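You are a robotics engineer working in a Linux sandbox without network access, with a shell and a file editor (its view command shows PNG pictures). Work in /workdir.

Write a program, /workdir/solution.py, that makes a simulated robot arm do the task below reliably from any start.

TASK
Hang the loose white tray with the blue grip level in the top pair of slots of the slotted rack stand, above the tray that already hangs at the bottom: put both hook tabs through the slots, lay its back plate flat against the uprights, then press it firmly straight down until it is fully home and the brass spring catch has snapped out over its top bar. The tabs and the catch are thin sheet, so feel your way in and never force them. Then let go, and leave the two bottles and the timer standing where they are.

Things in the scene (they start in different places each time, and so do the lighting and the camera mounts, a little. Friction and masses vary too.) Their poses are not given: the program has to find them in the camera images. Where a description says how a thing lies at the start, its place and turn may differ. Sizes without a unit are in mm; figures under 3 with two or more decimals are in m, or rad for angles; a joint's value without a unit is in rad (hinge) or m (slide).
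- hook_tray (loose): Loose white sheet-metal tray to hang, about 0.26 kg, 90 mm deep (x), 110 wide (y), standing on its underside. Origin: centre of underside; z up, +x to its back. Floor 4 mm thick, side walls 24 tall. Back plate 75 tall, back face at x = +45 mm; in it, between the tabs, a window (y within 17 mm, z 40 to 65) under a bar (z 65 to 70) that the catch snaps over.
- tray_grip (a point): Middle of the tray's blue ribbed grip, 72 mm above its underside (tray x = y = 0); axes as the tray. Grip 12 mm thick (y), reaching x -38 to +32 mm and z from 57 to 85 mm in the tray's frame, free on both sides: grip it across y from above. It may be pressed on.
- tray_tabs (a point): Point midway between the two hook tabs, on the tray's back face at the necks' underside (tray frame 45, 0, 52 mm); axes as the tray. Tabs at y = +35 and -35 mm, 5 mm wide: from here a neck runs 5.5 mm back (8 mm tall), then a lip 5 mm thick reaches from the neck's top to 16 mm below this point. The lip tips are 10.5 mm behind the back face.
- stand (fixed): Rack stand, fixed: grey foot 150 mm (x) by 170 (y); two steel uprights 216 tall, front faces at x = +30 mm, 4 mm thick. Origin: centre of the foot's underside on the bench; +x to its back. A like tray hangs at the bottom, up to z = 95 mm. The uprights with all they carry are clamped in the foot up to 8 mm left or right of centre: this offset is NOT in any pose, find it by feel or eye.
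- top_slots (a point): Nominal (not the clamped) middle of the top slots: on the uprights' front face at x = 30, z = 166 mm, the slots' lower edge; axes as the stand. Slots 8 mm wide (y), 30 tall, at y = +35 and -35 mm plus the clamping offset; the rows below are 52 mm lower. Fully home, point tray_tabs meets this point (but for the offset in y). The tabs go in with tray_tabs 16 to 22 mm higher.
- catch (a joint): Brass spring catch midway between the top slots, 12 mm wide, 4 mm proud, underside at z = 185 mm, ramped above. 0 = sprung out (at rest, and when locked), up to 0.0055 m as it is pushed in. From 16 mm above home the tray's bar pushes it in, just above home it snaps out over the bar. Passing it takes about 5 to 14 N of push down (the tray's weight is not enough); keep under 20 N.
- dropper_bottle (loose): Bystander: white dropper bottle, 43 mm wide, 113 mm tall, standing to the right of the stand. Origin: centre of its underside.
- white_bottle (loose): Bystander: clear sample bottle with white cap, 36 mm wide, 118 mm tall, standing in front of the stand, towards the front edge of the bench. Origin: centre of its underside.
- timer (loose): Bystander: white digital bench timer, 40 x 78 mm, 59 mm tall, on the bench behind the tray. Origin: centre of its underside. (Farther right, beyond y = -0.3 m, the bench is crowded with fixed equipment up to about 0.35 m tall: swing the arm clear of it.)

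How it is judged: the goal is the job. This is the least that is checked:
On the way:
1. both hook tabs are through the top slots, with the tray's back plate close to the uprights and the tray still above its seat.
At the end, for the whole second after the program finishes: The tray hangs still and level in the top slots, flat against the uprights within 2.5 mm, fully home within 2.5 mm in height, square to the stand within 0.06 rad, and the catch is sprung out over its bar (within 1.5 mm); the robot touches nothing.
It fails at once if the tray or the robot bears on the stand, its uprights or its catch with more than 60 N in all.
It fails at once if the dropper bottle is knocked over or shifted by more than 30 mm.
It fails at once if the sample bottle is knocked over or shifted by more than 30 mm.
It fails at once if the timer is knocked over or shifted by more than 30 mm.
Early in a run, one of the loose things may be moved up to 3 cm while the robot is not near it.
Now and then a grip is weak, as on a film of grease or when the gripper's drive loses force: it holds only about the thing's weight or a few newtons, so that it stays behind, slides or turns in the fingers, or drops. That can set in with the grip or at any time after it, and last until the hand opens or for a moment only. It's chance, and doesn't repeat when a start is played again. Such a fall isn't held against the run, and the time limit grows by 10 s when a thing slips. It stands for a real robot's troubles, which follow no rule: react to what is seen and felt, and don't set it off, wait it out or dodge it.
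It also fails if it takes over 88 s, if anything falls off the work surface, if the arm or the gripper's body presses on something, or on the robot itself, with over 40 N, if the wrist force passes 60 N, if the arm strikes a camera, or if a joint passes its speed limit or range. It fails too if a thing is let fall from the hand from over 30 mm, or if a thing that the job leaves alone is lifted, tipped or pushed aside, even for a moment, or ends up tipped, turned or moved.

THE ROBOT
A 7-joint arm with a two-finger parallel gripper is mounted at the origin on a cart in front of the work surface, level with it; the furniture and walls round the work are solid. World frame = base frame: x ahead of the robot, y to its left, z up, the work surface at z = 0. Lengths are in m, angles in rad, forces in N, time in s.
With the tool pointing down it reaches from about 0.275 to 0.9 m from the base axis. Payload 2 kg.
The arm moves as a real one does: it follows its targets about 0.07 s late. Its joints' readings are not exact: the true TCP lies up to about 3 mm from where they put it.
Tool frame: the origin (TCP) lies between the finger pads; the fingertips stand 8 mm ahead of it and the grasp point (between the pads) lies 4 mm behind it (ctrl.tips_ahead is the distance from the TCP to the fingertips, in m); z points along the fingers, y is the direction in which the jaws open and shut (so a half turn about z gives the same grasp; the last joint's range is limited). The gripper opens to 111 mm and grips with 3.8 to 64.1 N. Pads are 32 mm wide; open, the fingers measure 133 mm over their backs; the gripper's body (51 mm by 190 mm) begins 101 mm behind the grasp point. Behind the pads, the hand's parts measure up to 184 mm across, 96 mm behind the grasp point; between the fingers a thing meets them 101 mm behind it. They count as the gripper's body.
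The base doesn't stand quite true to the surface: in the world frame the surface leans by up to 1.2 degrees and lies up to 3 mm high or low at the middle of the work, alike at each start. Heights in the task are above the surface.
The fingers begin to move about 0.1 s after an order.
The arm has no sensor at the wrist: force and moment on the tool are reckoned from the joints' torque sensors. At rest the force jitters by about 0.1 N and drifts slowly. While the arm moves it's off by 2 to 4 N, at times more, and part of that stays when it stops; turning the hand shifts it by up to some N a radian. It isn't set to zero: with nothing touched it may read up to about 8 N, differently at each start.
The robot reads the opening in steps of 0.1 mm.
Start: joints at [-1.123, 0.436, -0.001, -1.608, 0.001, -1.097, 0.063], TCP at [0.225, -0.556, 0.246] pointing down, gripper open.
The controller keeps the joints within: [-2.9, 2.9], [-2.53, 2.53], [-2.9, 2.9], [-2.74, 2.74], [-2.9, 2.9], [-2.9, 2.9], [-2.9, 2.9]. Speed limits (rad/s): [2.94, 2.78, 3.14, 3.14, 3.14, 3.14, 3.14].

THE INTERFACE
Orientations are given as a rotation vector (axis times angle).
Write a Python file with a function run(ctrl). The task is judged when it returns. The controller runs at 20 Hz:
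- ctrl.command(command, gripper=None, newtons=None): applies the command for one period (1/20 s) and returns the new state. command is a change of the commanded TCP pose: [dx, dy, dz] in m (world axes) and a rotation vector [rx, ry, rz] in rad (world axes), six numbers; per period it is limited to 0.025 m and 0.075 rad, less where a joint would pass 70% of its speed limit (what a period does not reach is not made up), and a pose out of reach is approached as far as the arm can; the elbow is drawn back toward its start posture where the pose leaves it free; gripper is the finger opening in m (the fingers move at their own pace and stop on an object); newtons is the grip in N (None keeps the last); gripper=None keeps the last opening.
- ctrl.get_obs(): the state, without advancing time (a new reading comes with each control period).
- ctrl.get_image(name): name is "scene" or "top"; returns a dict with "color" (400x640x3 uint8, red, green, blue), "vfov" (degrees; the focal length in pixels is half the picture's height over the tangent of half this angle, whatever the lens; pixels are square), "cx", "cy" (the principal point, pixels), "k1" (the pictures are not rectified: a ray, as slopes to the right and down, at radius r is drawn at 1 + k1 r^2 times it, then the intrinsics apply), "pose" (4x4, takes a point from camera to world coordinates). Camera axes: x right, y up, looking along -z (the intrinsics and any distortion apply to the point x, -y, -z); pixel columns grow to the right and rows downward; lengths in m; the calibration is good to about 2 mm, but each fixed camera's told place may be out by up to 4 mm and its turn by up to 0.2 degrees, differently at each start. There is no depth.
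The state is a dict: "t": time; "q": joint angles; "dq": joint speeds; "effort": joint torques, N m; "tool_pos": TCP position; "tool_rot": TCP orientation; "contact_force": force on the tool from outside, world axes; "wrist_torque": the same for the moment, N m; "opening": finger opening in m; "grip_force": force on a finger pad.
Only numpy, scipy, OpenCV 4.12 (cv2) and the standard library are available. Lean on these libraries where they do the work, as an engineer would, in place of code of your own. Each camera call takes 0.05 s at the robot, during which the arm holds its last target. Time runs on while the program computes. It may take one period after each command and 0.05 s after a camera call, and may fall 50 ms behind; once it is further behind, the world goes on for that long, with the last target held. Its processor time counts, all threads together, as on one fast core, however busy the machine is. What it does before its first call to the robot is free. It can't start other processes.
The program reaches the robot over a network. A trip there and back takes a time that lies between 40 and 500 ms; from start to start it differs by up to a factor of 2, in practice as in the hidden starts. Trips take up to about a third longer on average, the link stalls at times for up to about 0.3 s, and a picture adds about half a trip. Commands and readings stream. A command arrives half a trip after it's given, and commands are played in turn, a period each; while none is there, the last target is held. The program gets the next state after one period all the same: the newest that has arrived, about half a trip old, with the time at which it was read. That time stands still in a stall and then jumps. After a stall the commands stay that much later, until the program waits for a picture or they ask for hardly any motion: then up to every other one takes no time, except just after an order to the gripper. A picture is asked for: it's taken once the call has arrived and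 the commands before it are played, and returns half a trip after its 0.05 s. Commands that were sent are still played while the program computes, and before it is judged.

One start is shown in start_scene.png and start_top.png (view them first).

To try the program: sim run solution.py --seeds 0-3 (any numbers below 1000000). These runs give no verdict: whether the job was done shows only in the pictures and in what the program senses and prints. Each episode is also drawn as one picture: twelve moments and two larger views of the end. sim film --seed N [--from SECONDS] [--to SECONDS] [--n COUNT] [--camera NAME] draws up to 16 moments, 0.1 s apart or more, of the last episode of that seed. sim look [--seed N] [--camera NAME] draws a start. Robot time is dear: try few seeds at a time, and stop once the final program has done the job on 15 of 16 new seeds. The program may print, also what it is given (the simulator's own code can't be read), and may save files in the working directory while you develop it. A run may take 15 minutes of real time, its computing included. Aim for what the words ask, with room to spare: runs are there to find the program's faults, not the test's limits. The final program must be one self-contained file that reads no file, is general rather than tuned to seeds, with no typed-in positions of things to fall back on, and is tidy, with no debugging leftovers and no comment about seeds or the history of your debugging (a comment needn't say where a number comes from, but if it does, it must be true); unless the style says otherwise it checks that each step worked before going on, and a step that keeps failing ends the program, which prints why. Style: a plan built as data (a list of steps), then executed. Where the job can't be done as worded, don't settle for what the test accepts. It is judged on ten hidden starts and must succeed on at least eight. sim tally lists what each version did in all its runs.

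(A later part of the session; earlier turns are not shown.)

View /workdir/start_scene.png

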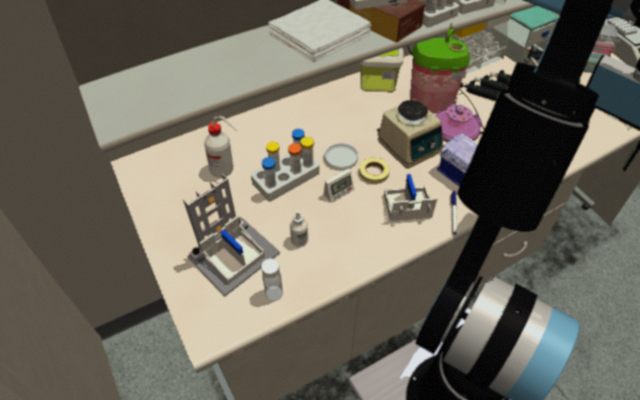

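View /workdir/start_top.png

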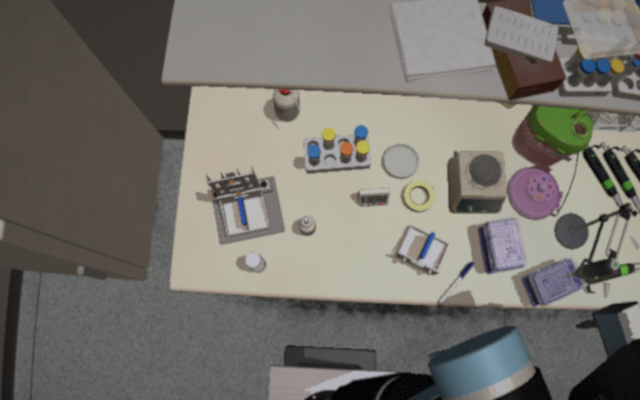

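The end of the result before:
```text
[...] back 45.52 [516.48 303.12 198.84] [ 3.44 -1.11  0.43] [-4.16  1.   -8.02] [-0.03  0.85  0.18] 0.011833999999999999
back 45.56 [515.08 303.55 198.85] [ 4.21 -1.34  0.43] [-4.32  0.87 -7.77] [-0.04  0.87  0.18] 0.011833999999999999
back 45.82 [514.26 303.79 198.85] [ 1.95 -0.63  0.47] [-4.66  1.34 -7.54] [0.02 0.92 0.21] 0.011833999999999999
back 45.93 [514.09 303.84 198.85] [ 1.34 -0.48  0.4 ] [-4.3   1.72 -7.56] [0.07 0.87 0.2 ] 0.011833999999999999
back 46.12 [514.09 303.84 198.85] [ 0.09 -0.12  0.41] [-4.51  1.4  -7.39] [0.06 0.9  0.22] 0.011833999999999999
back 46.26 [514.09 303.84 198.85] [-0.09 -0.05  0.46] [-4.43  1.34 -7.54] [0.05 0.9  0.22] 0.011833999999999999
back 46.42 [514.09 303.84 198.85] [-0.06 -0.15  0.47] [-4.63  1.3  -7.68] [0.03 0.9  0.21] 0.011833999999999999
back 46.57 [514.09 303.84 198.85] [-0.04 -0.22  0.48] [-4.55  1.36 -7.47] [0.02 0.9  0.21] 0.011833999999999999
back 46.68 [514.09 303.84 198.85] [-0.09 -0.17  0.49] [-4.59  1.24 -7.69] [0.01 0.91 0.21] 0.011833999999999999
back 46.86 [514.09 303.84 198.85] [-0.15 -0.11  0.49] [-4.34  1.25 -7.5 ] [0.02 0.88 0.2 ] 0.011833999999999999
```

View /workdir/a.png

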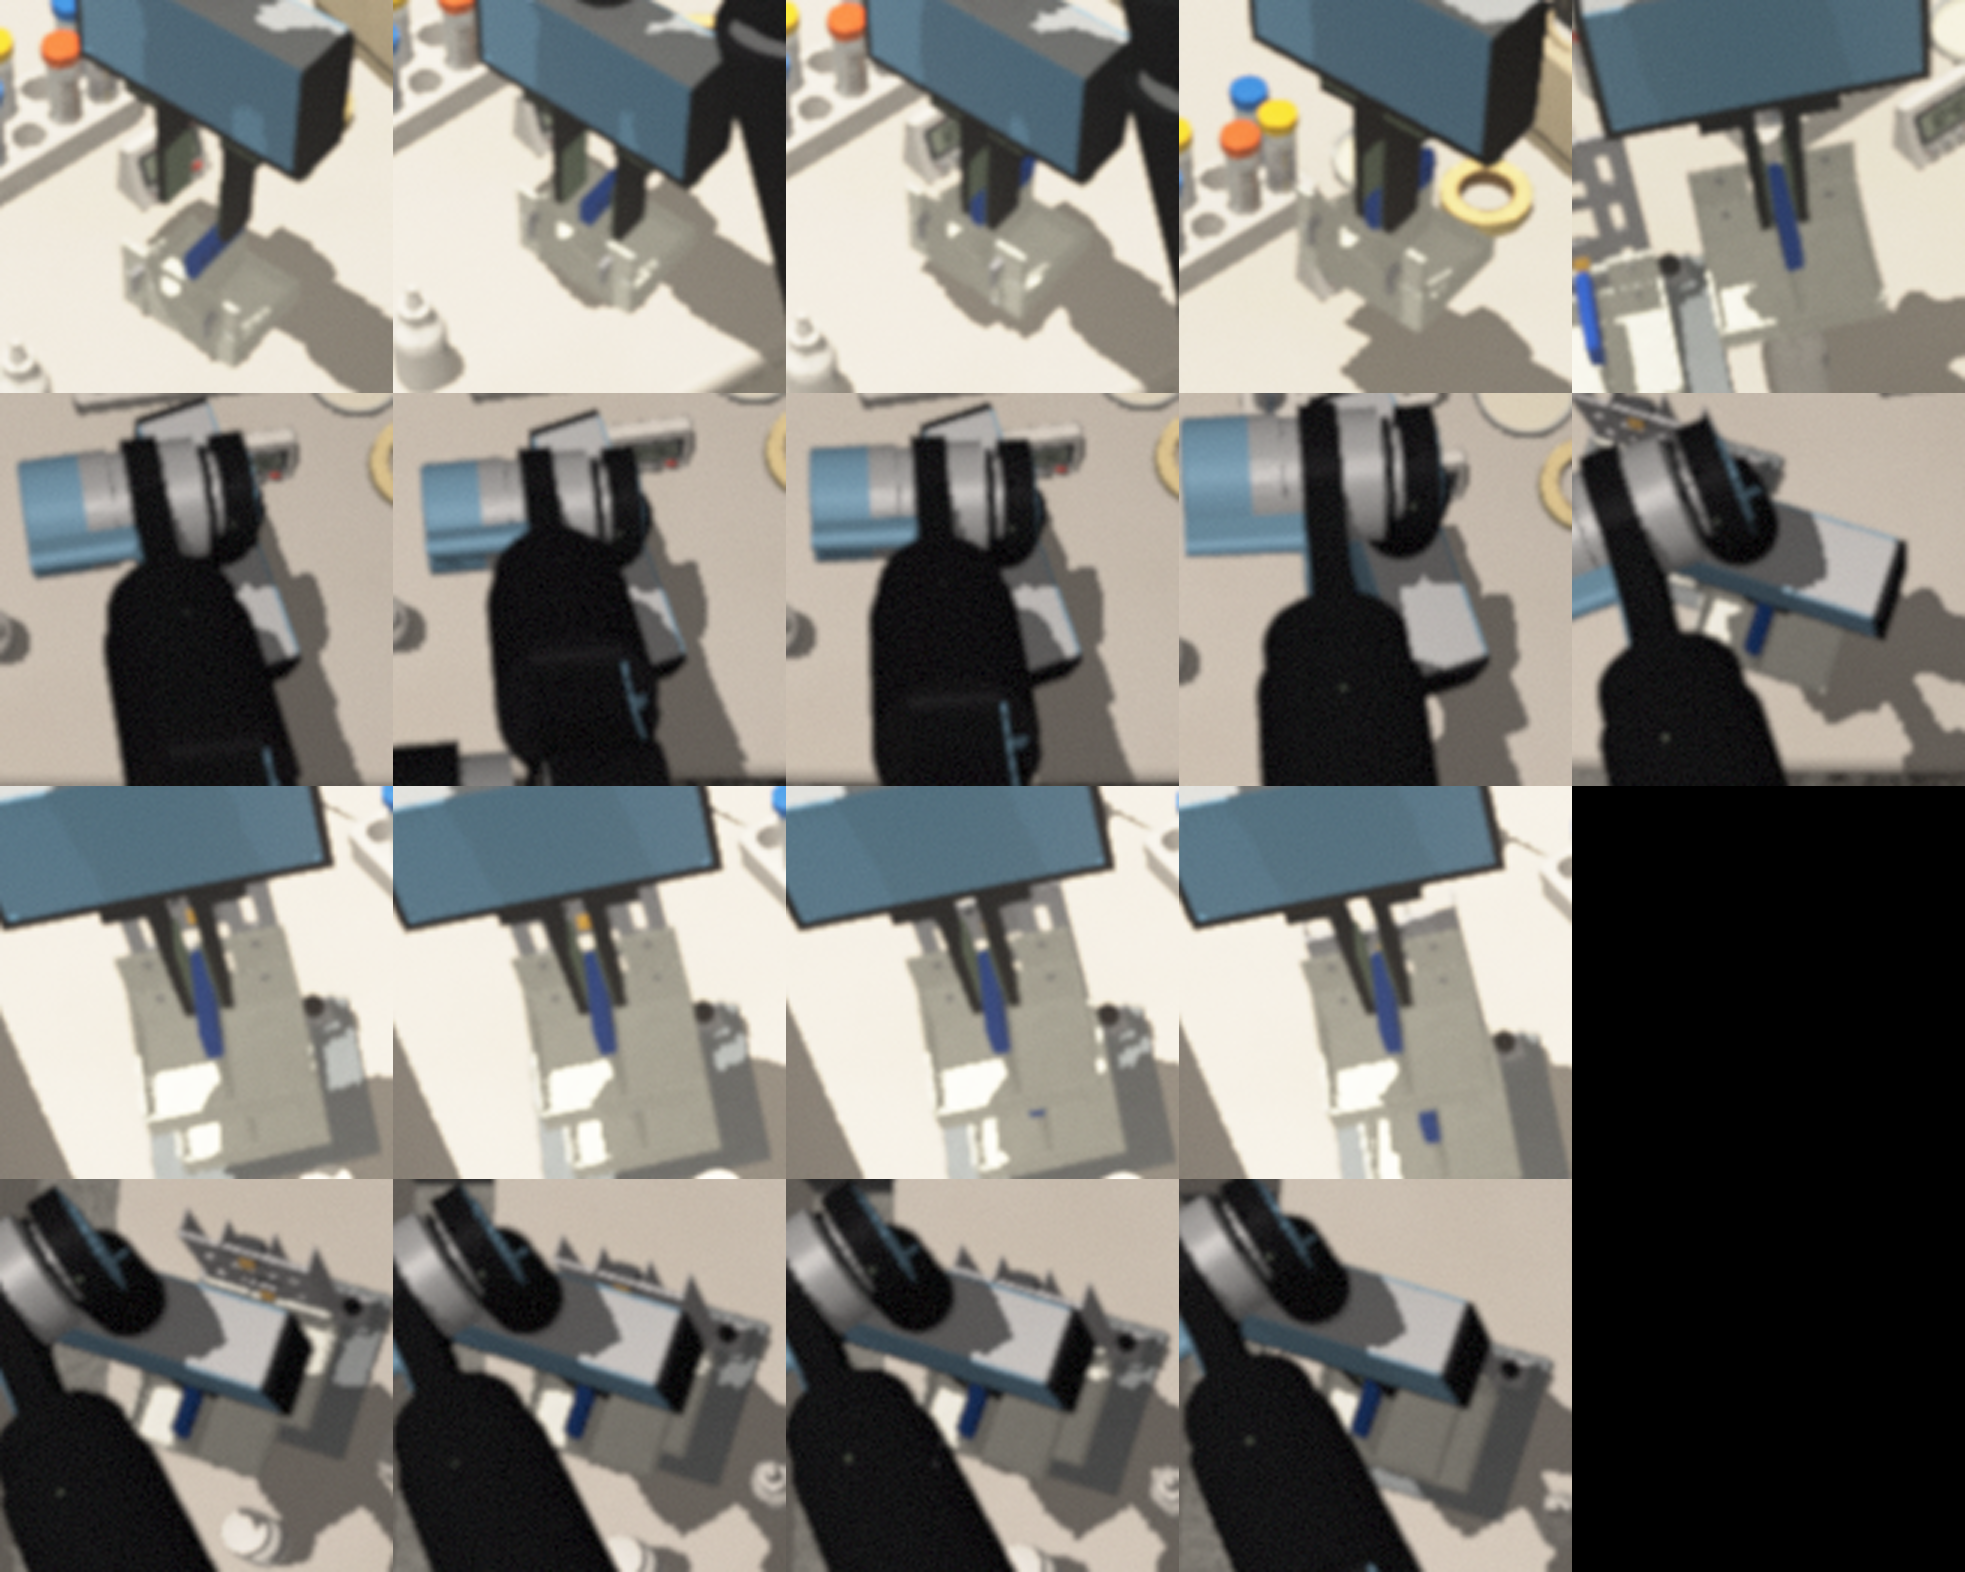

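```bash
cd /workdir; sim film --seed 1 --from 0 --to 9.4 --n 12 --camera scene; python3 -c "
import cv2,glob,os
f=max(glob.glob('pics/*'),key=os.path.getmtime);a=cv2.imread(f);print(f,a.shape)
h,w=a.shape[0]//3,a.shape[1]//4
import numpy as np
cv2.imwrite('a.png',np.vstack([np.hstack([cv2.resize(a[i*h+int(h*.35):i*h+int(h*.68),j*w+int(w*.45):j*w+int(w*.7)],(400,400),interpolation=2) for j in range(4)]) for i in range(3)]))"
```

View /workdir/a.png

```text
picture: /workdir/pics/part_0_1.png
pics/part_0_1.png (675, 1200, 3)
```

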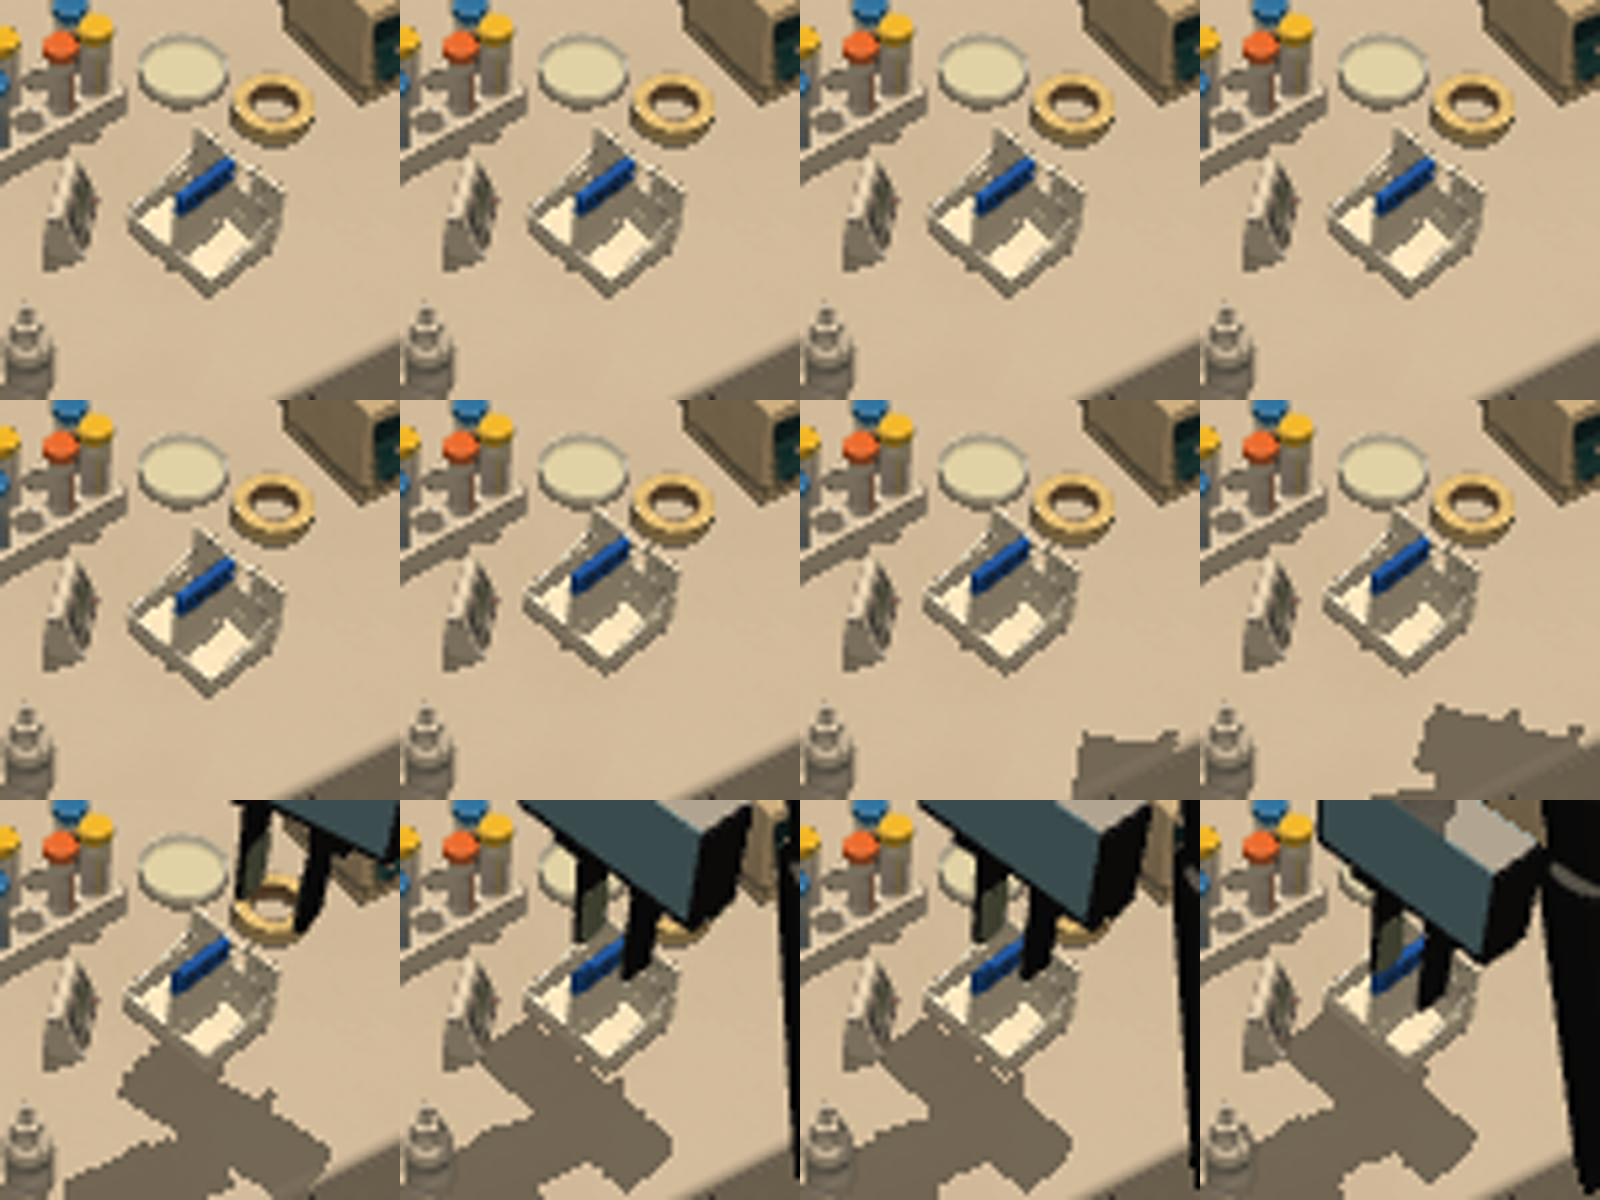

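```bash
cd /workdir; cat > solution.py <<'E'
"""Hang the loose tray in the top slots of the rack stand.

Box models of the stand and the tray are fitted to the two cameras' pictures.
The held tray is then lined up with the slots in those same pictures, so that
the cameras' and the arm's errors cancel, and goes in and down by feel.
The job itself is the list PLAN at the end of the file.
"""
from collections import Counter, namedtuple

import cv2
import numpy as np
from scipy.spatial.transform import Rotation

MM = 1e-3
PERIOD = 0.05
CAMERAS = ("scene", "top")
BENCH_LEAN = (-0.005, 0.005, 0.0)   # rotation vector, averaged over pictures of the stand
BENCH_MIDDLE = (0.5, 0.1, 0.0)      # the lean is taken about this point

GRASP = np.array([6, 0, 67]) * MM   # TCP in the tray's frame, about over its centre of mass
HOME = np.array([-15, 0, 114]) * MM  # the hung tray's origin in the rack's frame
ENTRY_RISE = 19 * MM                # height above home at which the tabs pass the slots
TAB_REACH = 10.5 * MM
TAB_GAP = 8 * MM                    # between the tab tips and the uprights while lining up
CARRY_HEIGHT = 150 * MM             # of the tray's underside: above the bottles
SWING_HEIGHT = 0.40                 # of the TCP: above the fixed equipment
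WRIST_RANGE = 2.8

OPEN = 45 * MM
GRIP_N = 60.0
TOUCH_N = 3.0
SEAT_N = 16.0
BUMP_N = 12.0


class StepFailed(Exception):
    """A step did not work; `remedy` names the steps that may put it right."""

    def __init__(self, why, remedy=None):
        super().__init__(why)
        self.remedy = remedy


# ---------------------------------------------------------------- geometry

def pose(position=(0, 0, 0), tilt=(0, 0, 0), yaw=0.0):
    T = np.eye(4)
    T[:3, :3] = cv2.Rodrigues(np.float64(tilt))[0] @ cv2.Rodrigues(np.float64([0, 0, yaw]))[0]
    T[:3, 3] = position
    return T


def apply(T, points):
    return np.asarray(points) @ T[:3, :3].T + T[:3, 3]


def heading(T):
    return np.arctan2(T[1, 0], T[0, 0])


def wrap(angle, period=2 * np.pi):
    return (angle + period / 2) % period - period / 2


def on_bench(x, y, yaw):
    """Pose of a thing that stands on the bench."""
    z = np.cross(BENCH_LEAN, np.subtract((x, y, 0), BENCH_MIDDLE))[2]
    return pose((x, y, z), BENCH_LEAN, yaw)


# ---------------------------------------------------------------- box models

class Model:
    """Boxes (surface name, x range, y range, z range), in mm."""

    def __init__(self, boxes):
        names = sorted({box[0] for box in boxes})
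        self.surfaces = [names.index(box[0]) for box in boxes]
        self.bounds = np.array([box[1:] for box in boxes]) * MM
        self.corners = self.bounds[:, np.arange(3), list(np.ndindex(2, 2, 2))]


def mirrored(name, x, y, z):
    return [(name, x, y, z), (name, x, (-y[1], -y[0]), z)]


TRAY_BOXES = [
    ("floor", (-41, 41), (-51.5, 51.5), (0, 4)),
    ("front", (-45, -41), (-51.5, 51.5), (0, 18)),
    ("left", (-45, 41), (51.5, 55), (0, 24)),
    ("right", (-45, 41), (-55, -51.5), (0, 24)),
    ("back", (41, 45), (-17, 17), (0, 40)),
    ("back", (41, 45), (-17, 17), (65, 70)),
    *mirrored("back", (41, 45), (17, 55), (0, 75)),
    *mirrored("tab", (45, 50.5), (32.5, 37.5), (52, 60)),
    *mirrored("tab", (50.5, 55.5), (32.5, 37.5), (36, 60)),
    ("web", (-40, 41), (-2, 2), (4, 60)),
    ("grip", (-36.5, 30.5), (-5.5, 5.5), (60, 83)),
]
TRAY = Model(TRAY_BOXES)
RACK = Model([
    *mirrored("plate", (30, 34), (18, 31), (10, 216)),
    *mirrored("plate", (30, 34), (39, 51.5), (10, 216)),
    *[box for z in ((10, 62), (92, 114), (144, 166), (196, 216))
      for box in mirrored("plate", (30, 34), (31, 39), z)],
    *mirrored("plate", (34, 51), (18, 19), (10, 216)),
    *mirrored("plate", (34, 51), (50.5, 51.5), (10, 216)),
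    *[("plate", (31, 34), (-18, 18), z) for z in ((72, 110), (145, 158), (175, 213))],
    *[("catch", (26, 30), (-6, 6), z) for z in ((81, 96), (185, 200))],
    *[(name, np.add(x, -15), y, np.add(z, 10)) for name, x, y, z in TRAY_BOXES],
])
FOOT = Model([
    ("foot", (-75, 75), (-85, 85), (0, 10)),
    *mirrored("clamp", (20, 65), (59, 73), (10, 29)),
    *mirrored("knob", (30, 42), (60, 72), (29, 37)),
])
HAND = Model([
    *mirrored("finger", (-16, 16), (6, 16), (-8, 30)),
    *mirrored("finger", (-16, 16), (7, 19), (30, 65)),
    *mirrored("finger", (-16, 16), (8, 22), (65, 100)),
    ("rail", (-16, 16), (-50, 50), (100, 105)),
    ("body", (-25.5, 25.5), (-95, 95), (105, 175)),
])


# ---------------------------------------------------------------- vision

class Camera:
    """One picture with its calibration."""

    def __init__(self, shot):
        self.image = shot["color"].astype(np.float32)
        f = 0.5 * self.image.shape[0] / np.tan(np.radians(shot["vfov"]) / 2)
        self.K = np.array([[f, 0, shot["cx"]], [0, f, shot["cy"]], [0, 0, 1]])
        self.k1 = shot["k1"]
        self.axes = shot["pose"][:3, :3] * [1, -1, -1]
        self.origin = shot["pose"][:3, 3].copy()

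    def project(self, points):
        c = (points - self.origin) @ self.axes
        s = c[..., :2] / c[..., 2:]
        return s * (1 + self.k1 * (s ** 2).sum(-1, keepdims=True)) * self.K[0, 0] + self.K[:2, 2]

    def rays(self, pixels):
        s = cv2.undistortPoints(np.float64(pixels).reshape(-1, 1, 2), self.K, np.array([self.k1, 0, 0, 0]))
        return (np.c_[s[:, 0], np.ones(len(s))] @ self.axes.T).reshape(*pixels.shape[:-1], 3)

    def blue(self):
        r, _, b = cv2.split(self.image)
        return ((b - r) / (b + r + 20) > 0.27) & (b > 50)

    def grips(self, height):
        """(centre, direction) of every blue bar that could be a tray's grip at this height."""
        _, labels, stats, _ = cv2.connectedComponentsWithStats(np.uint8(self.blue()))
        area = stats[:, cv2.CC_STAT_AREA]
        found = []
        for i in np.flatnonzero((area > 40) & (area < 600)):
            rays = self.rays(np.argwhere(labels == i)[:, ::-1])
            points = (self.origin + rays * (height - self.origin[2]) / rays[:, 2:])[:, :2]
            variance, axes = np.linalg.eigh(np.cov(points.T))
            width, length = np.sqrt(12 * variance)
            if 0.05 < length < 0.11 and width < 0.55 * length and np.hypot(*points.mean(0)) < 0.8:
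                found.append((points.mean(0), np.arctan2(axes[1, 1], axes[0, 1])))
        return found


class View:
    """The window of a picture round some (model, pose) parts, and their drawing in it."""

    SUB = 3         # rays per pixel, each way
    LABELS = 40     # labels per part
    FAR = 9.0

    def __init__(self, cam, parts, margin=8):
        self.cam = cam
        uv = np.vstack([cam.project(apply(T, model.corners.reshape(-1, 3))) for model, T in parts])
        size = np.array(cam.image.shape[1::-1])
        self.corner = np.clip(uv.min(0) - margin, 0, size - margin).astype(int)
        end = np.clip(uv.max(0) + margin, self.corner + margin, size).astype(int)
        self.image = cam.image[self.corner[1]:end[1], self.corner[0]:end[0]]
        self.rays = np.float32(cam.rays(np.dstack(np.meshgrid(*map(np.arange, self.corner, end)))))
        self.fine_rays = cv2.resize(self.rays, None, fx=self.SUB, fy=self.SUB)

    def trace(self, parts):
        """Which face each fine ray meets first (0 for none), and at what depth."""
        depth = np.full(self.fine_rays.shape[:2], self.FAR, np.float32)
        label = np.zeros(depth.shape, np.uint8)
        for k, (model, T) in enumerate(parts):
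            eye = (self.cam.origin - T[:3, 3]) @ T[:3, :3]
            inverse = [1 / (c + 1e-9) for c in cv2.split(cv2.transform(self.fine_rays, T[:3, :3].T))]
            uv = (self.cam.project(apply(T, model.corners)) - self.corner + 0.5) * self.SUB
            spans = np.maximum(np.c_[uv.min(1) - 1, uv.max(1) + 2], 0).astype(int)
            boxes = np.float32(model.bounds - eye[:, None])
            for surface, box, (u0, v0, u1, v1) in zip(model.surfaces, boxes, spans):
                at = np.s_[v0:v1, u0:u1]
                slabs = [(lo * c[at], hi * c[at]) for (lo, hi), c in zip(box, inverse)]
                near = [np.minimum(*slab) for slab in slabs]
                enter = np.max(near, 0)
                leave = np.min([np.maximum(*slab) for slab in slabs], 0)
                hit = (enter < leave) & (enter < depth[at] - 1e-5)
                face = np.where(enter == near[2], 2, enter == near[1])
                depth[at][hit] = enter[hit]
                label[at][hit] = 1 + self.LABELS * k + 3 * surface + face[hit]
        return label, depth

    def paint(self, label, shaded):
        """Draw the faces in the colours that suit the picture best, evenly or shaded like it."""
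        size = self.image.shape[1::-1]
        cover = np.array([
            cv2.GaussianBlur(cv2.resize(np.float32(label == i), size, interpolation=cv2.INTER_AREA), (5, 5), 0.9)
            for i in np.flatnonzero(np.bincount(label.ravel()))])
        A = cover.reshape(len(cover), -1).T
        pixels = self.image.reshape(-1, 3)
        mean = pixels.mean(0)
        colours = mean + np.linalg.solve(A.T @ A + 0.05 * np.eye(len(cover)), A.T @ (pixels - mean))
        drawing = np.float32(A @ colours).reshape(self.image.shape)
        if shaded:
            rest = self.image - drawing
            for share in cover:
                w = share ** 3
                local = cv2.blur(cv2.blur(np.dstack([rest * w[..., None], w]), (7, 7)), (7, 7))
                drawing += local[..., :3] * (share / (local[..., 3] + 0.01))[..., None]
        return drawing

    def mismatch(self, parts):
        """Share of the picture's contrast that the parts leave unexplained."""
        drawing = self.paint(self.trace(parts)[0], shaded=False)
        return np.abs(self.image - drawing).mean() / np.abs(self.image - np.median(self.image, (0, 1))).mean()

    def linearise(self, parts, nudged, step, coarse):
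        """Robustly weighted colour errors and their Jacobian; `nudged` holds the parts
        as they lie with each parameter in turn raised by `step`."""
        label, depth = self.trace(parts)
        drawing = self.paint(label, shaded=not coarse)
        error = self.image - drawing
        if coarse:
            drawing, error = (cv2.GaussianBlur(a, (0, 0), 1.5) for a in (drawing, error))
        kernel = np.ones((4 * self.SUB,) * 2, np.uint8)
        depth = cv2.erode(depth, kernel)[1::self.SUB, 1::self.SUB]
        label = cv2.dilate(label, kernel)[1::self.SUB, 1::self.SUB]
        use = depth < self.FAR
        points = self.cam.origin + self.rays[use] * depth[use][:, None]
        owner = (label[use] - 1) // self.LABELS
        moves = np.array([[T2 @ np.linalg.inv(T) for (_, T), (_, T2) in zip(parts, other)] for other in nudged])
        moved = np.empty((len(nudged), *points.shape))
        for k in range(len(parts)):
            moved[:, owner == k] = [apply(T, points[owner == k]) for T in moves[:, k]]
        flow = np.moveaxis(self.cam.project(moved) - self.cam.project(points), 0, -1) / step
        slope = np.stack([cv2.Sobel(drawing, -1, *d, ksize=1, scale=0.5)[use] for d in ((1, 0), (0, 1))], -1)
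        weight = 1 / (80 * np.sqrt(1 + (error[use] ** 2).mean(1, keepdims=True) / 12 ** 2))
        return (error[use] * weight).ravel(), -((slope * weight[..., None]) @ flow).reshape(-1, len(nudged))


def fit(views, place, guess, spread, rounds=12):
    """Gauss-Newton fit of the parameters of place(parameters, view number) -> parts,
    with a normal prior of the given spread round the guess."""
    guess, stiffness, step = np.float64(guess), np.float64(spread) ** -2, 1e-4
    p = guess.copy()
    for k in range(rounds):
        H, g = np.diag(stiffness), stiffness * (guess - p)
        for i, view in enumerate(views):
            nudged = [place(p + d, i) for d in step * np.eye(len(p))]
            error, J = view.linearise(place(p, i), nudged, step, coarse=k < rounds // 3)
            H += J.T @ J
            g += J.T @ error
        p += 1.3 * np.linalg.solve(H, g)    # the shading absorbs part of each error, so overstep
    return p


def fit_stand(cams, centre, yaw):
    """Poses of the foot and of the rack on it, each camera's apparent shift, and the mismatch."""
    def parts(p, shift=(0, 0, 0)):
        foot = pose(shift) @ on_bench(*p[:3])
        return [(FOOT, foot), (RACK, foot @ pose((0, p[3], 0)))]

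    def place(p, i):
        return parts(p, p[4 + 3 * i:7 + 3 * i])

    guess = [*(centre + 18 * MM * np.array([np.cos(yaw), np.sin(yaw)])), yaw] + [0] * 7
    views = [View(cam, parts(guess)) for cam in cams]
    p = fit(views, place, guess, [0.02, 0.02, 0.1, 0.008] + [0.003] * 6, rounds=18)
    return parts(p), p[4:].reshape(2, 3), max(v.mismatch(place(p, i)) for i, v in enumerate(views))


def fit_standing_tray(cams, centre, yaw):
    """Pose of a tray on the bench whose grip lies near `centre`, and the mismatch."""
    def place(p, i):
        return [(TRAY, pose(p[3 + 3 * i:6 + 3 * i]) @ on_bench(*p[:3]))]

    guess = [*(centre + 3 * MM * np.array([np.cos(yaw), np.sin(yaw)])), yaw] + [0] * 3 * len(cams)
    views = [View(cam, place(guess, 0)) for cam in cams]
    p = fit(views, place, guess, [0.02, 0.02, 0.2] + [0.002] * 3 * len(cams))
    return on_bench(*p[:3]), np.mean([v.mismatch(place(p, i)) for i, v in enumerate(views)])


def fit_racked_tray(cams, stand, guess, spread, held):
    """The tray at the rack, in the rack's frame: x, y, z, pitch about the grasp,
    and how far the hand has moved on it in x and z."""
    rack = stand[1][1]

    def place(p, _):
        grasp = rack @ pose(p[:3] + GRASP)
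        parts = stand + [(TRAY, grasp @ pose(tilt=(0, p[3], 0)) @ pose(-GRASP))]
        return parts + [(HAND, grasp @ pose((p[4], 0, p[5])))] * held

    guess = np.r_[guess, 0, 0, 0]
    return fit([View(cam, place(guess, 0)[2:3], margin=10) for cam in cams], place, guess, spread)


# ---------------------------------------------------------------- arm

class Arm:
    """Moves the hand, always square to the bench, and keeps track of the commanded pose."""

    def __init__(self, ctrl):
        self.ctrl = ctrl
        self.obs = ctrl.get_obs()
        self.position = np.array(self.obs["tool_pos"])
        self.rotation = Rotation.from_rotvec(self.obs["tool_rot"])
        self.yaw = heading(self.rotation.as_matrix())

    def send(self, position, **gripper):
        rotation = Rotation.from_rotvec(BENCH_LEAN) * Rotation.from_euler("xz", [np.pi, self.yaw])
        turn = (rotation * self.rotation.inv()).as_rotvec()
        self.obs = self.ctrl.command(np.r_[position - self.position, turn], **gripper)
        self.position, self.rotation = np.array(position), rotation

    def hold(self, seconds, **gripper):
        """Stand still; returns the mean force over the last few readings."""
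        forces = []
        for _ in range(round(seconds / PERIOD)):
            self.send(self.position, **gripper)
            gripper = {}
            forces.append(self.obs["contact_force"])
        return np.mean(forces[-4:], 0)

    def settle(self):
        """Wait until the readings show the arm at its target; returns the force there."""
        for _ in range(30):
            if np.linalg.norm(self.obs["tool_pos"] - self.position) < 1.2 * MM:
                break
            self.hold(PERIOD)
        return self.hold(0.3)

    def move(self, *path, yaw=None, speed=0.25, watch=None):
        """Run smoothly through the points of `path`, calling `watch` every period."""
        points = np.array([self.position, *path])
        along = np.r_[0, np.cumsum(np.linalg.norm(np.diff(points, axis=0), axis=1))]
        first_yaw, turn = self.yaw, 0 if yaw is None else yaw - self.yaw
        count = int(1.5 * max(along[-1] / speed, abs(turn) / 1.0) / PERIOD) + 5
        s = np.linspace(0, 1, count + 1)[1:]
        for share in s * s * (3 - 2 * s):
            self.yaw = first_yaw + share * turn
            self.send([np.interp(share * along[-1], along, c) for c in points.T])
            if watch:
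                watch()

    def feel(self, direction, distance, speed, newtons, base):
        """Advance until the force against the hand is `newtons` above `base`; returns
        whether it got there. Waits whenever the readings stall."""
        start, stale = self.position, 0
        while (base - self.obs["contact_force"]) @ direction < newtons:
            left = distance - (self.position - start) @ direction
            if left < 1e-6:
                return (base - self.hold(0.4)) @ direction >= newtons
            read_at = self.obs["t"]
            self.send(self.position + direction * min(left, speed * PERIOD) * (stale < 2))
            stale = stale + 1 if self.obs["t"] == read_at else 0
        return True

    def grip(self, opening):
        """Order the fingers and wait until they have come to rest."""
        self.hold(0.5, gripper=opening, newtons=GRIP_N)
        for _ in range(10):
            before = self.obs["opening"]
            self.hold(0.15)
            arrived = abs(before - opening) < 2 * MM or (opening < before and self.obs["grip_force"] > 0.5)
            if arrived and abs(self.obs["opening"] - before) < 0.3 * MM:
                break

    def wrist_angle(self, position, yaw):
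        """Roughly where the last joint stands with the hand at this place and yaw."""
        return np.arctan2(position[1], position[0]) + 0.04 / np.hypot(*position[:2]) - yaw


# ---------------------------------------------------------------- steps

class Job:
    """What is known so far; each public method is a step and raises StepFailed if it did not work."""

    def __init__(self, ctrl):
        self.ctrl = ctrl
        self.arm = Arm(ctrl)
        self.shifts = np.zeros((len(CAMERAS), 3))
        self.stand = self.rack = self.tray = None
        self.pick_yaw = self.hang_yaw = None
        self.offset = None      # TCP reading less the held tray's origin, in the rack's frame
        self.base = None        # force reading with the tray held free

    def _look(self, names=CAMERAS):
        cams = [Camera(self.ctrl.get_image(name)) for name in names]
        for name, cam in zip(names, cams):
            cam.origin -= self.shifts[CAMERAS.index(name)]
        return cams

    def _tcp_for(self, tray_origin):
        return apply(self.rack, tray_origin + self.offset)

    def _tray_origin(self):
        return apply(np.linalg.inv(self.rack), self.arm.obs["tool_pos"]) - self.offset

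    def _loose_grips(self, cam, height):
        return [g for g in cam.grips(height) if np.linalg.norm(g[0] - self.rack[:2, 3]) > 0.1]

    def _check_held(self):
        if not 9 * MM < self.arm.obs["opening"] < 15 * MM:
            raise StepFailed("the tray's grip is not between the fingers", "start over")

    def _choose_yaws(self):
        """Of the two ways round to grasp, take the one that keeps the wrist best in range."""
        options = []
        for flip in (0, np.pi):
            ends = [(self.arm.wrist_angle(T[:3, 3], 0), heading(T) + flip) for T in (self.tray, self.rack)]
            pick, hang = (wrap(ahead - yaw) for ahead, yaw in ends)
            cost = 20 * max(abs(pick) - WRIST_RANGE, 0) + 1000 * (abs(hang) > WRIST_RANGE) + abs(hang)
            options.append((cost, ends[0][0] - np.clip(pick, -WRIST_RANGE, WRIST_RANGE), ends[1][0] - hang))
        _, self.pick_yaw, self.hang_yaw = min(options)

    def find_stand(self):
        cams = self._look()
        grips = cams[1].grips(0.093)
        if not grips:
            raise StepFailed("no tray grip is in view")
        centre, yaw = max(grips, key=lambda grip: grip[0][1])
        stand, shifts, mismatch = fit_stand(cams, centre, wrap(yaw, np.pi))
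        print("DBG stand", stand[1][1][:3, 3], heading(stand[1][1]), shifts.ravel() * 1e3, mismatch)
        if mismatch > 0.75:
            raise StepFailed("the leftmost grip does not belong to a stand")
        self.stand, self.rack, self.shifts = stand, stand[1][1], shifts

    def find_tray(self):
        scene, top = self._look()
        fits = []
        for centre, yaw in self._loose_grips(top, 0.083):
            seen = any(np.linalg.norm(c - centre) < 0.02 for c, _ in scene.grips(0.074))
            fits += [fit_standing_tray([scene] * seen + [top], centre, yaw + flip) for flip in (0, np.pi)]
        if not fits:
            raise StepFailed("no loose tray is standing on the bench")
        self.tray, mismatch = min(fits, key=lambda f: f[1])
        print("DBG tray", self.tray[:3, 3], heading(self.tray), [f[1] for f in fits])
        self._choose_yaws()

    def hover(self):
        arm = self.arm
        arm.hold(PERIOD, gripper=OPEN, newtons=GRIP_N)
        above = apply(self.tray, GRASP + (0, 0, 0.085))
        arm.move([*arm.position[:2], SWING_HEIGHT], speed=0.35)
        arm.move([*above[:2], SWING_HEIGHT], above, yaw=self.pick_yaw, speed=0.35)
        arm.settle()

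    def recheck_tray(self):
        """The tray may have been moved while the hand was on its way."""
        cams = self._look(["scene"])
        near = [g for g in self._loose_grips(cams[0], 0.074) if np.linalg.norm(g[0] - self.tray[:2, 3]) < 0.06]
        if not near:
            raise StepFailed("the tray is not under the hand", "start over")
        tray, mismatch = fit_standing_tray(cams, near[0][0], heading(self.tray))
        moved = np.linalg.inv(self.tray) @ tray
        print("DBG recheck", moved[:3, 3] * 1e3, heading(moved), mismatch)
        if np.linalg.norm(moved[:3, 3]) > 5 * MM or abs(heading(moved)) > 0.08:
            self.tray = tray
            self._choose_yaws()

    def grasp(self):
        arm, down = self.arm, -self.tray[:3, 2]
        target = apply(self.tray, GRASP)
        arm.move(target - 32 * MM * down, yaw=self.pick_yaw, speed=0.15)
        if arm.feel(down, 32 * MM, 0.02, 7.0, arm.settle()):
            raise StepFailed("the fingers met something on the way down", "start over")
        arm.grip(0.0)
        self._check_held()
        self.offset = GRASP.copy()

    def _via(self):
        return self._tcp_for([-0.06, -0.14, CARRY_HEIGHT])

    def carry(self):
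        arm = self.arm
        arm.move(apply(self.tray, GRASP + (0, 0, CARRY_HEIGHT)), speed=0.2, watch=self._check_held)
        arm.move(self._via(), yaw=self.hang_yaw, watch=self._check_held)
        arm.move(self._tcp_for([-0.05, 0, CARRY_HEIGHT]), speed=0.2, watch=self._check_held)
        arm.move(self._tcp_for(HOME + (-TAB_REACH - 16 * MM, 0, ENTRY_RISE)), speed=0.1, watch=self._check_held)

    def line_up(self):
        arm = self.arm
        arm.settle()
        guess = self._tray_origin()
        p = fit_racked_tray(self._look(["scene"]), self.stand, guess, [0.004, 0.005, 0.001, 0.02, 0.004, 0.001], True)
        print("DBG held", (p[:3] - guess) * 1e3, p[3:] * 1e3)
        self.offset -= p[:3] - guess
        arm.move(self._tcp_for(HOME + (-TAB_REACH - TAB_GAP, 0, ENTRY_RISE)), speed=0.05)

    def insert(self):
        arm, inward = self.arm, self.rack[:3, 0]
        self.base = arm.settle()
        hit = arm.feel(inward, TAB_GAP + TAB_REACH + 8 * MM, 0.005, TOUCH_N, self.base)
        f = arm.hold(0.4)
        print("DBG insert", hit, (self._tray_origin() - HOME) * 1e3, (f - self.base) @ self.rack[:3, :3])
        if self._tray_origin()[0] < HOME[0] - TAB_REACH / 2:
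            raise StepFailed("blocked")
        arm.move(arm.position - inward * 0.8 * MM)
        p0 = arm.position
        for s in (1, -1):
            b = arm.hold(0.5)
            arm.feel(s * self.rack[:3, 1], 5 * MM, 0.002, 3.5, b)
            f = arm.hold(0.4)
            print("DBG side", (self._tray_origin() - HOME) * 1e3, (f - b) @ self.rack[:3, :3])
            arm.move(p0)

    def press_home(self):
        arm, down = self.arm, -self.rack[:3, 2]
        base = arm.hold(0.5)
        hit = arm.feel(down, ENTRY_RISE + 8 * MM, 0.003, SEAT_N, base)
        f = arm.hold(0.4)
        print("DBG press", hit, (self._tray_origin() - HOME) * 1e3, (f - base) @ self.rack[:3, :3])

    def let_go(self):
        arm = self.arm
        arm.move(arm.position + (0, 0, 1 * MM))
        arm.grip(OPEN)
        arm.move(arm.position + (0, 0, 0.05), speed=0.15)
        arm.move(apply(self.rack, (-0.06, -0.25, 0.33)))

    def inspect(self):
        self.arm.settle()
        p = fit_racked_tray(self._look(), self.stand, HOME, [0.001, 0.002, 0.01, 0.02, 1, 1], False)
        print("DBG inspect", (p[:3] - HOME) * 1e3, p[3] * 1e3)


PLAN = ["find_stand", "find_tray", "hover", "recheck_tray", "grasp", "carry", "line_up", "insert", "press_home", "let_go", "inspect"]


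def run(ctrl):
    cv2.setNumThreads(1)
    job = Job(ctrl)
    for name in PLAN:
        ctrl.tag = name
        getattr(job, name)()
        print("DBG", name, round(ctrl.get_obs()["t"], 1))
E
cat > wrap.py <<'E'

import pickle as _pk, time as _tm, traceback as _tb
_run = run
class _Proxy:
    def __init__(s, c): s.c=c; s.tag=''; s.log=[]; s.img=[]; s.tips_ahead=c.tips_ahead; s.p=np.array(c.get_obs()['tool_pos'])
    def get_obs(s): return s.c.get_obs()
    def get_image(s, n):
        i=s.c.get_image(n); s.img.append((s.tag,n,i,s.c.get_obs()))
        if s.tag=='line_up' and n=='scene' and EXTRA: s.img.append((s.tag,'top',s.c.get_image('top'),s.c.get_obs()))
        return i
    def command(s, c, **k):
        k=_fault(s,k)
        o=s.c.command(c,**k); s.p=s.p+c[:3]; s.log.append((s.tag,s.p,o)); return o
EXTRA=True
def _fault(s,k): return k
_J=Job; _jobs=[]
class Job(_J):
    def __init__(s,c): super().__init__(c); _jobs.append(s)
def run(ctrl):
    np.set_printoptions(suppress=True,precision=3,linewidth=200)
    p=_Proxy(ctrl); name='data/r_%d.pkl'%(_tm.time()*1000); print(name)
    try: _run(p)
    except StepFailed as e: print('FAILED',e)
    finally:
        j=_jobs[0]
        _pk.dump(dict(log=p.log,img=p.img,rack=j.rack,stand=[T for m,T in j.stand],shifts=j.shifts,offset=j.offset),open(name,'wb'))
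E
cat solution.py wrap.py > x.py; sim run x.py --seeds 0-3
```

```text
seed 0: ran (49.92 s, 2.74 s of it while the program computed)
  peaks (forces smoothed over 0.04 s; joint_speed as a share of its limit): {'wrist_N': 23.35, 'joint_speed': 0.34}
  printed:
    data/r_1799220200706.pkl
    DBG stand [ 0.545  0.286 -0.001] -0.29342738498040144 [-3.248 -0.09  -2.887  3.158 -0.012  0.475] 0.34834158
    DBG find_stand 1.7
    DBG tray [ 0.47  -0.002  0.001] 1.9093789809991923 [np.float32(0.8510689), np.float32(0.9330219), np.float32(0.36917567), np.float32(0.6149054)]
    DBG find_tray 3.0
    DBG hover 9.3
    DBG recheck [-14.273   3.675  -0.   ] 0.005442139358054821 0.61336666
    DBG recheck_tray 9.8
    DBG grasp 13.7
    DBG carry 20.4
    DBG held [ 1.973 -3.768  0.051] [-0.831  2.277 -0.023]
    DBG line_up 22.4
    DBG insert True [ 0.447 -0.224 18.877] [-7.891 -1.24   1.513]
    DBG side [ 0.302  2.715 18.72 ] [ 1.318 -3.623  0.796]
    DBG side [ 0.565 -0.718 18.151] [ 0.406  4.589 -1.132]
    DBG insert 35.0
    DBG press True [ 0.353 -0.103  0.085] [-5.545 -3.393 21.634]
    DBG press_home 43.1
    DBG let_go 46.8
    DBG inspect [-0.969 -0.368 -2.125] -31.826861508504333
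    DBG inspect 48.5
seed 1: ran (46.89 s, 2.78 s of it while the program computed)
  peaks (forces smoothed over 0.04 s; joint_speed as a share of its limit): {'wrist_N': 23.72, 'joint_speed': 0.25}
  printed:
    data/r_1799220200801.pkl
    DBG stand [ 0.482  0.315 -0.001] 0.26812495115651813 [ 2.006 -0.249 -1.947 -1.998  0.305  2.783] 0.48799664
    DBG find_stand 1.8
    DBG tray [ 0.501 -0.048  0.001] -1.3251949178435123 [np.float32(0.64757204), np.float32(0.47457907)]
    DBG find_tray 2.7
    DBG hover 7.9
    DBG recheck [15.01  19.957  0.   ] -0.015191660908181418 0.8052255
    DBG recheck_tray 8.3
    DBG grasp 12.2
    DBG carry 18.0
    DBG held [ 3.085 -0.892 -0.168] [15.546 -0.     0.401]
    DBG line_up 19.9
    DBG insert True [ 0.908 -0.215 18.781] [-5.977  1.763  1.831]
    DBG side [ 0.782  1.349 19.009] [-1.39  -4.403  1.693]
    DBG side [ 1.106 -2.108 18.333] [ 0.532  4.093 -0.663]
    DBG insert 32.2
    DBG press True [0.958 0.026 0.448] [-8.375 -0.092 22.223]
    DBG press_home 40.2
    DBG let_go 43.8
    DBG inspect [-0.779  0.942  0.13 ] 37.47814029576959
    DBG inspect 45.5
seed 2: ran (47.05 s, 2.46 s of it while the program computed)
  peaks (forces smoothed over 0.04 s; joint_speed as a share of its limit): {'wrist_N': 26.02, 'joint_speed': 0.22}
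  printed:
    data/r_1799220200706.pkl
    DBG stand [ 0.554  0.284 -0.001] -0.24822929552180945 [-1.74   2.307 -5.575  1.675 -2.292  1.205] 0.40817562
    DBG find_stand 1.6
    DBG tray [ 0.484 -0.05   0.001] -0.38702780079831467 [np.float32(0.7841766), np.float32(0.6797417), np.float32(0.7898411), np.float32(0.7989286)]
    DBG find_tray 2.8
    DBG hover 8.0
    DBG recheck [10.093 16.379  0.   ] 0.010359795135981236 0.7901613
    DBG recheck_tray 8.5
    DBG grasp 12.7
    DBG carry 17.3
    DBG held [ 2.037 -0.07   0.039] [0.597 3.605 0.242]
    DBG line_up 19.2
    DBG insert True [ 0.192 -0.41  18.889] [-8.012 -0.15   3.009]
    DBG side [-0.053  2.734 18.476] [ 2.111 -3.928 -1.528]
    DBG side [ 0.248 -0.695 18.146] [ 0.901  4.577 -1.611]
    DBG insert 31.9
    DBG press True [ 0.098 -0.301  0.168] [-8.269 -2.082 22.988]
    DBG press_home 40.2
    DBG let_go 43.8
    DBG inspect [-0.308 -0.648 -3.133] -23.73779433201479
    DBG inspect 45.7
seed 3: ran (15.13 s, 1.69 s of it while the program computed)
  peaks (forces smoothed over 0.04 s; joint_speed as a share of its limit): {'wrist_N': 3.17, 'joint_speed': 0.27}
  printed:
    data/r_1799220200706.pkl
    DBG stand [ 0.44   0.259 -0.   ] 0.05077434826340651 [ 0.921  2.413 -2.178 -0.912 -2.177 -0.798] 0.37596446
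    DBG find_stand 1.6
    DBG tray [ 0.473 -0.12   0.001] 1.906900257969228 [np.float32(0.4000726), np.float32(0.6776227)]
    DBG find_tray 2.5
    DBG hover 8.8
    DBG recheck [-18.378 -17.504   0.   ] 0.00019500059775955813 0.8550075
    DBG recheck_tray 9.2
    DBG grasp 13.1
    FAILED the tray's grip is not between the fingers
seed 0 drawn, picture: /workdir/pics/film_22_0.png
seed 1 drawn, picture: /workdir/pics/film_22_1.png
seed 2 drawn, picture: /workdir/pics/film_22_2.png
seed 3 drawn, picture: /workdir/pics/film_22_3.png
4 run
```

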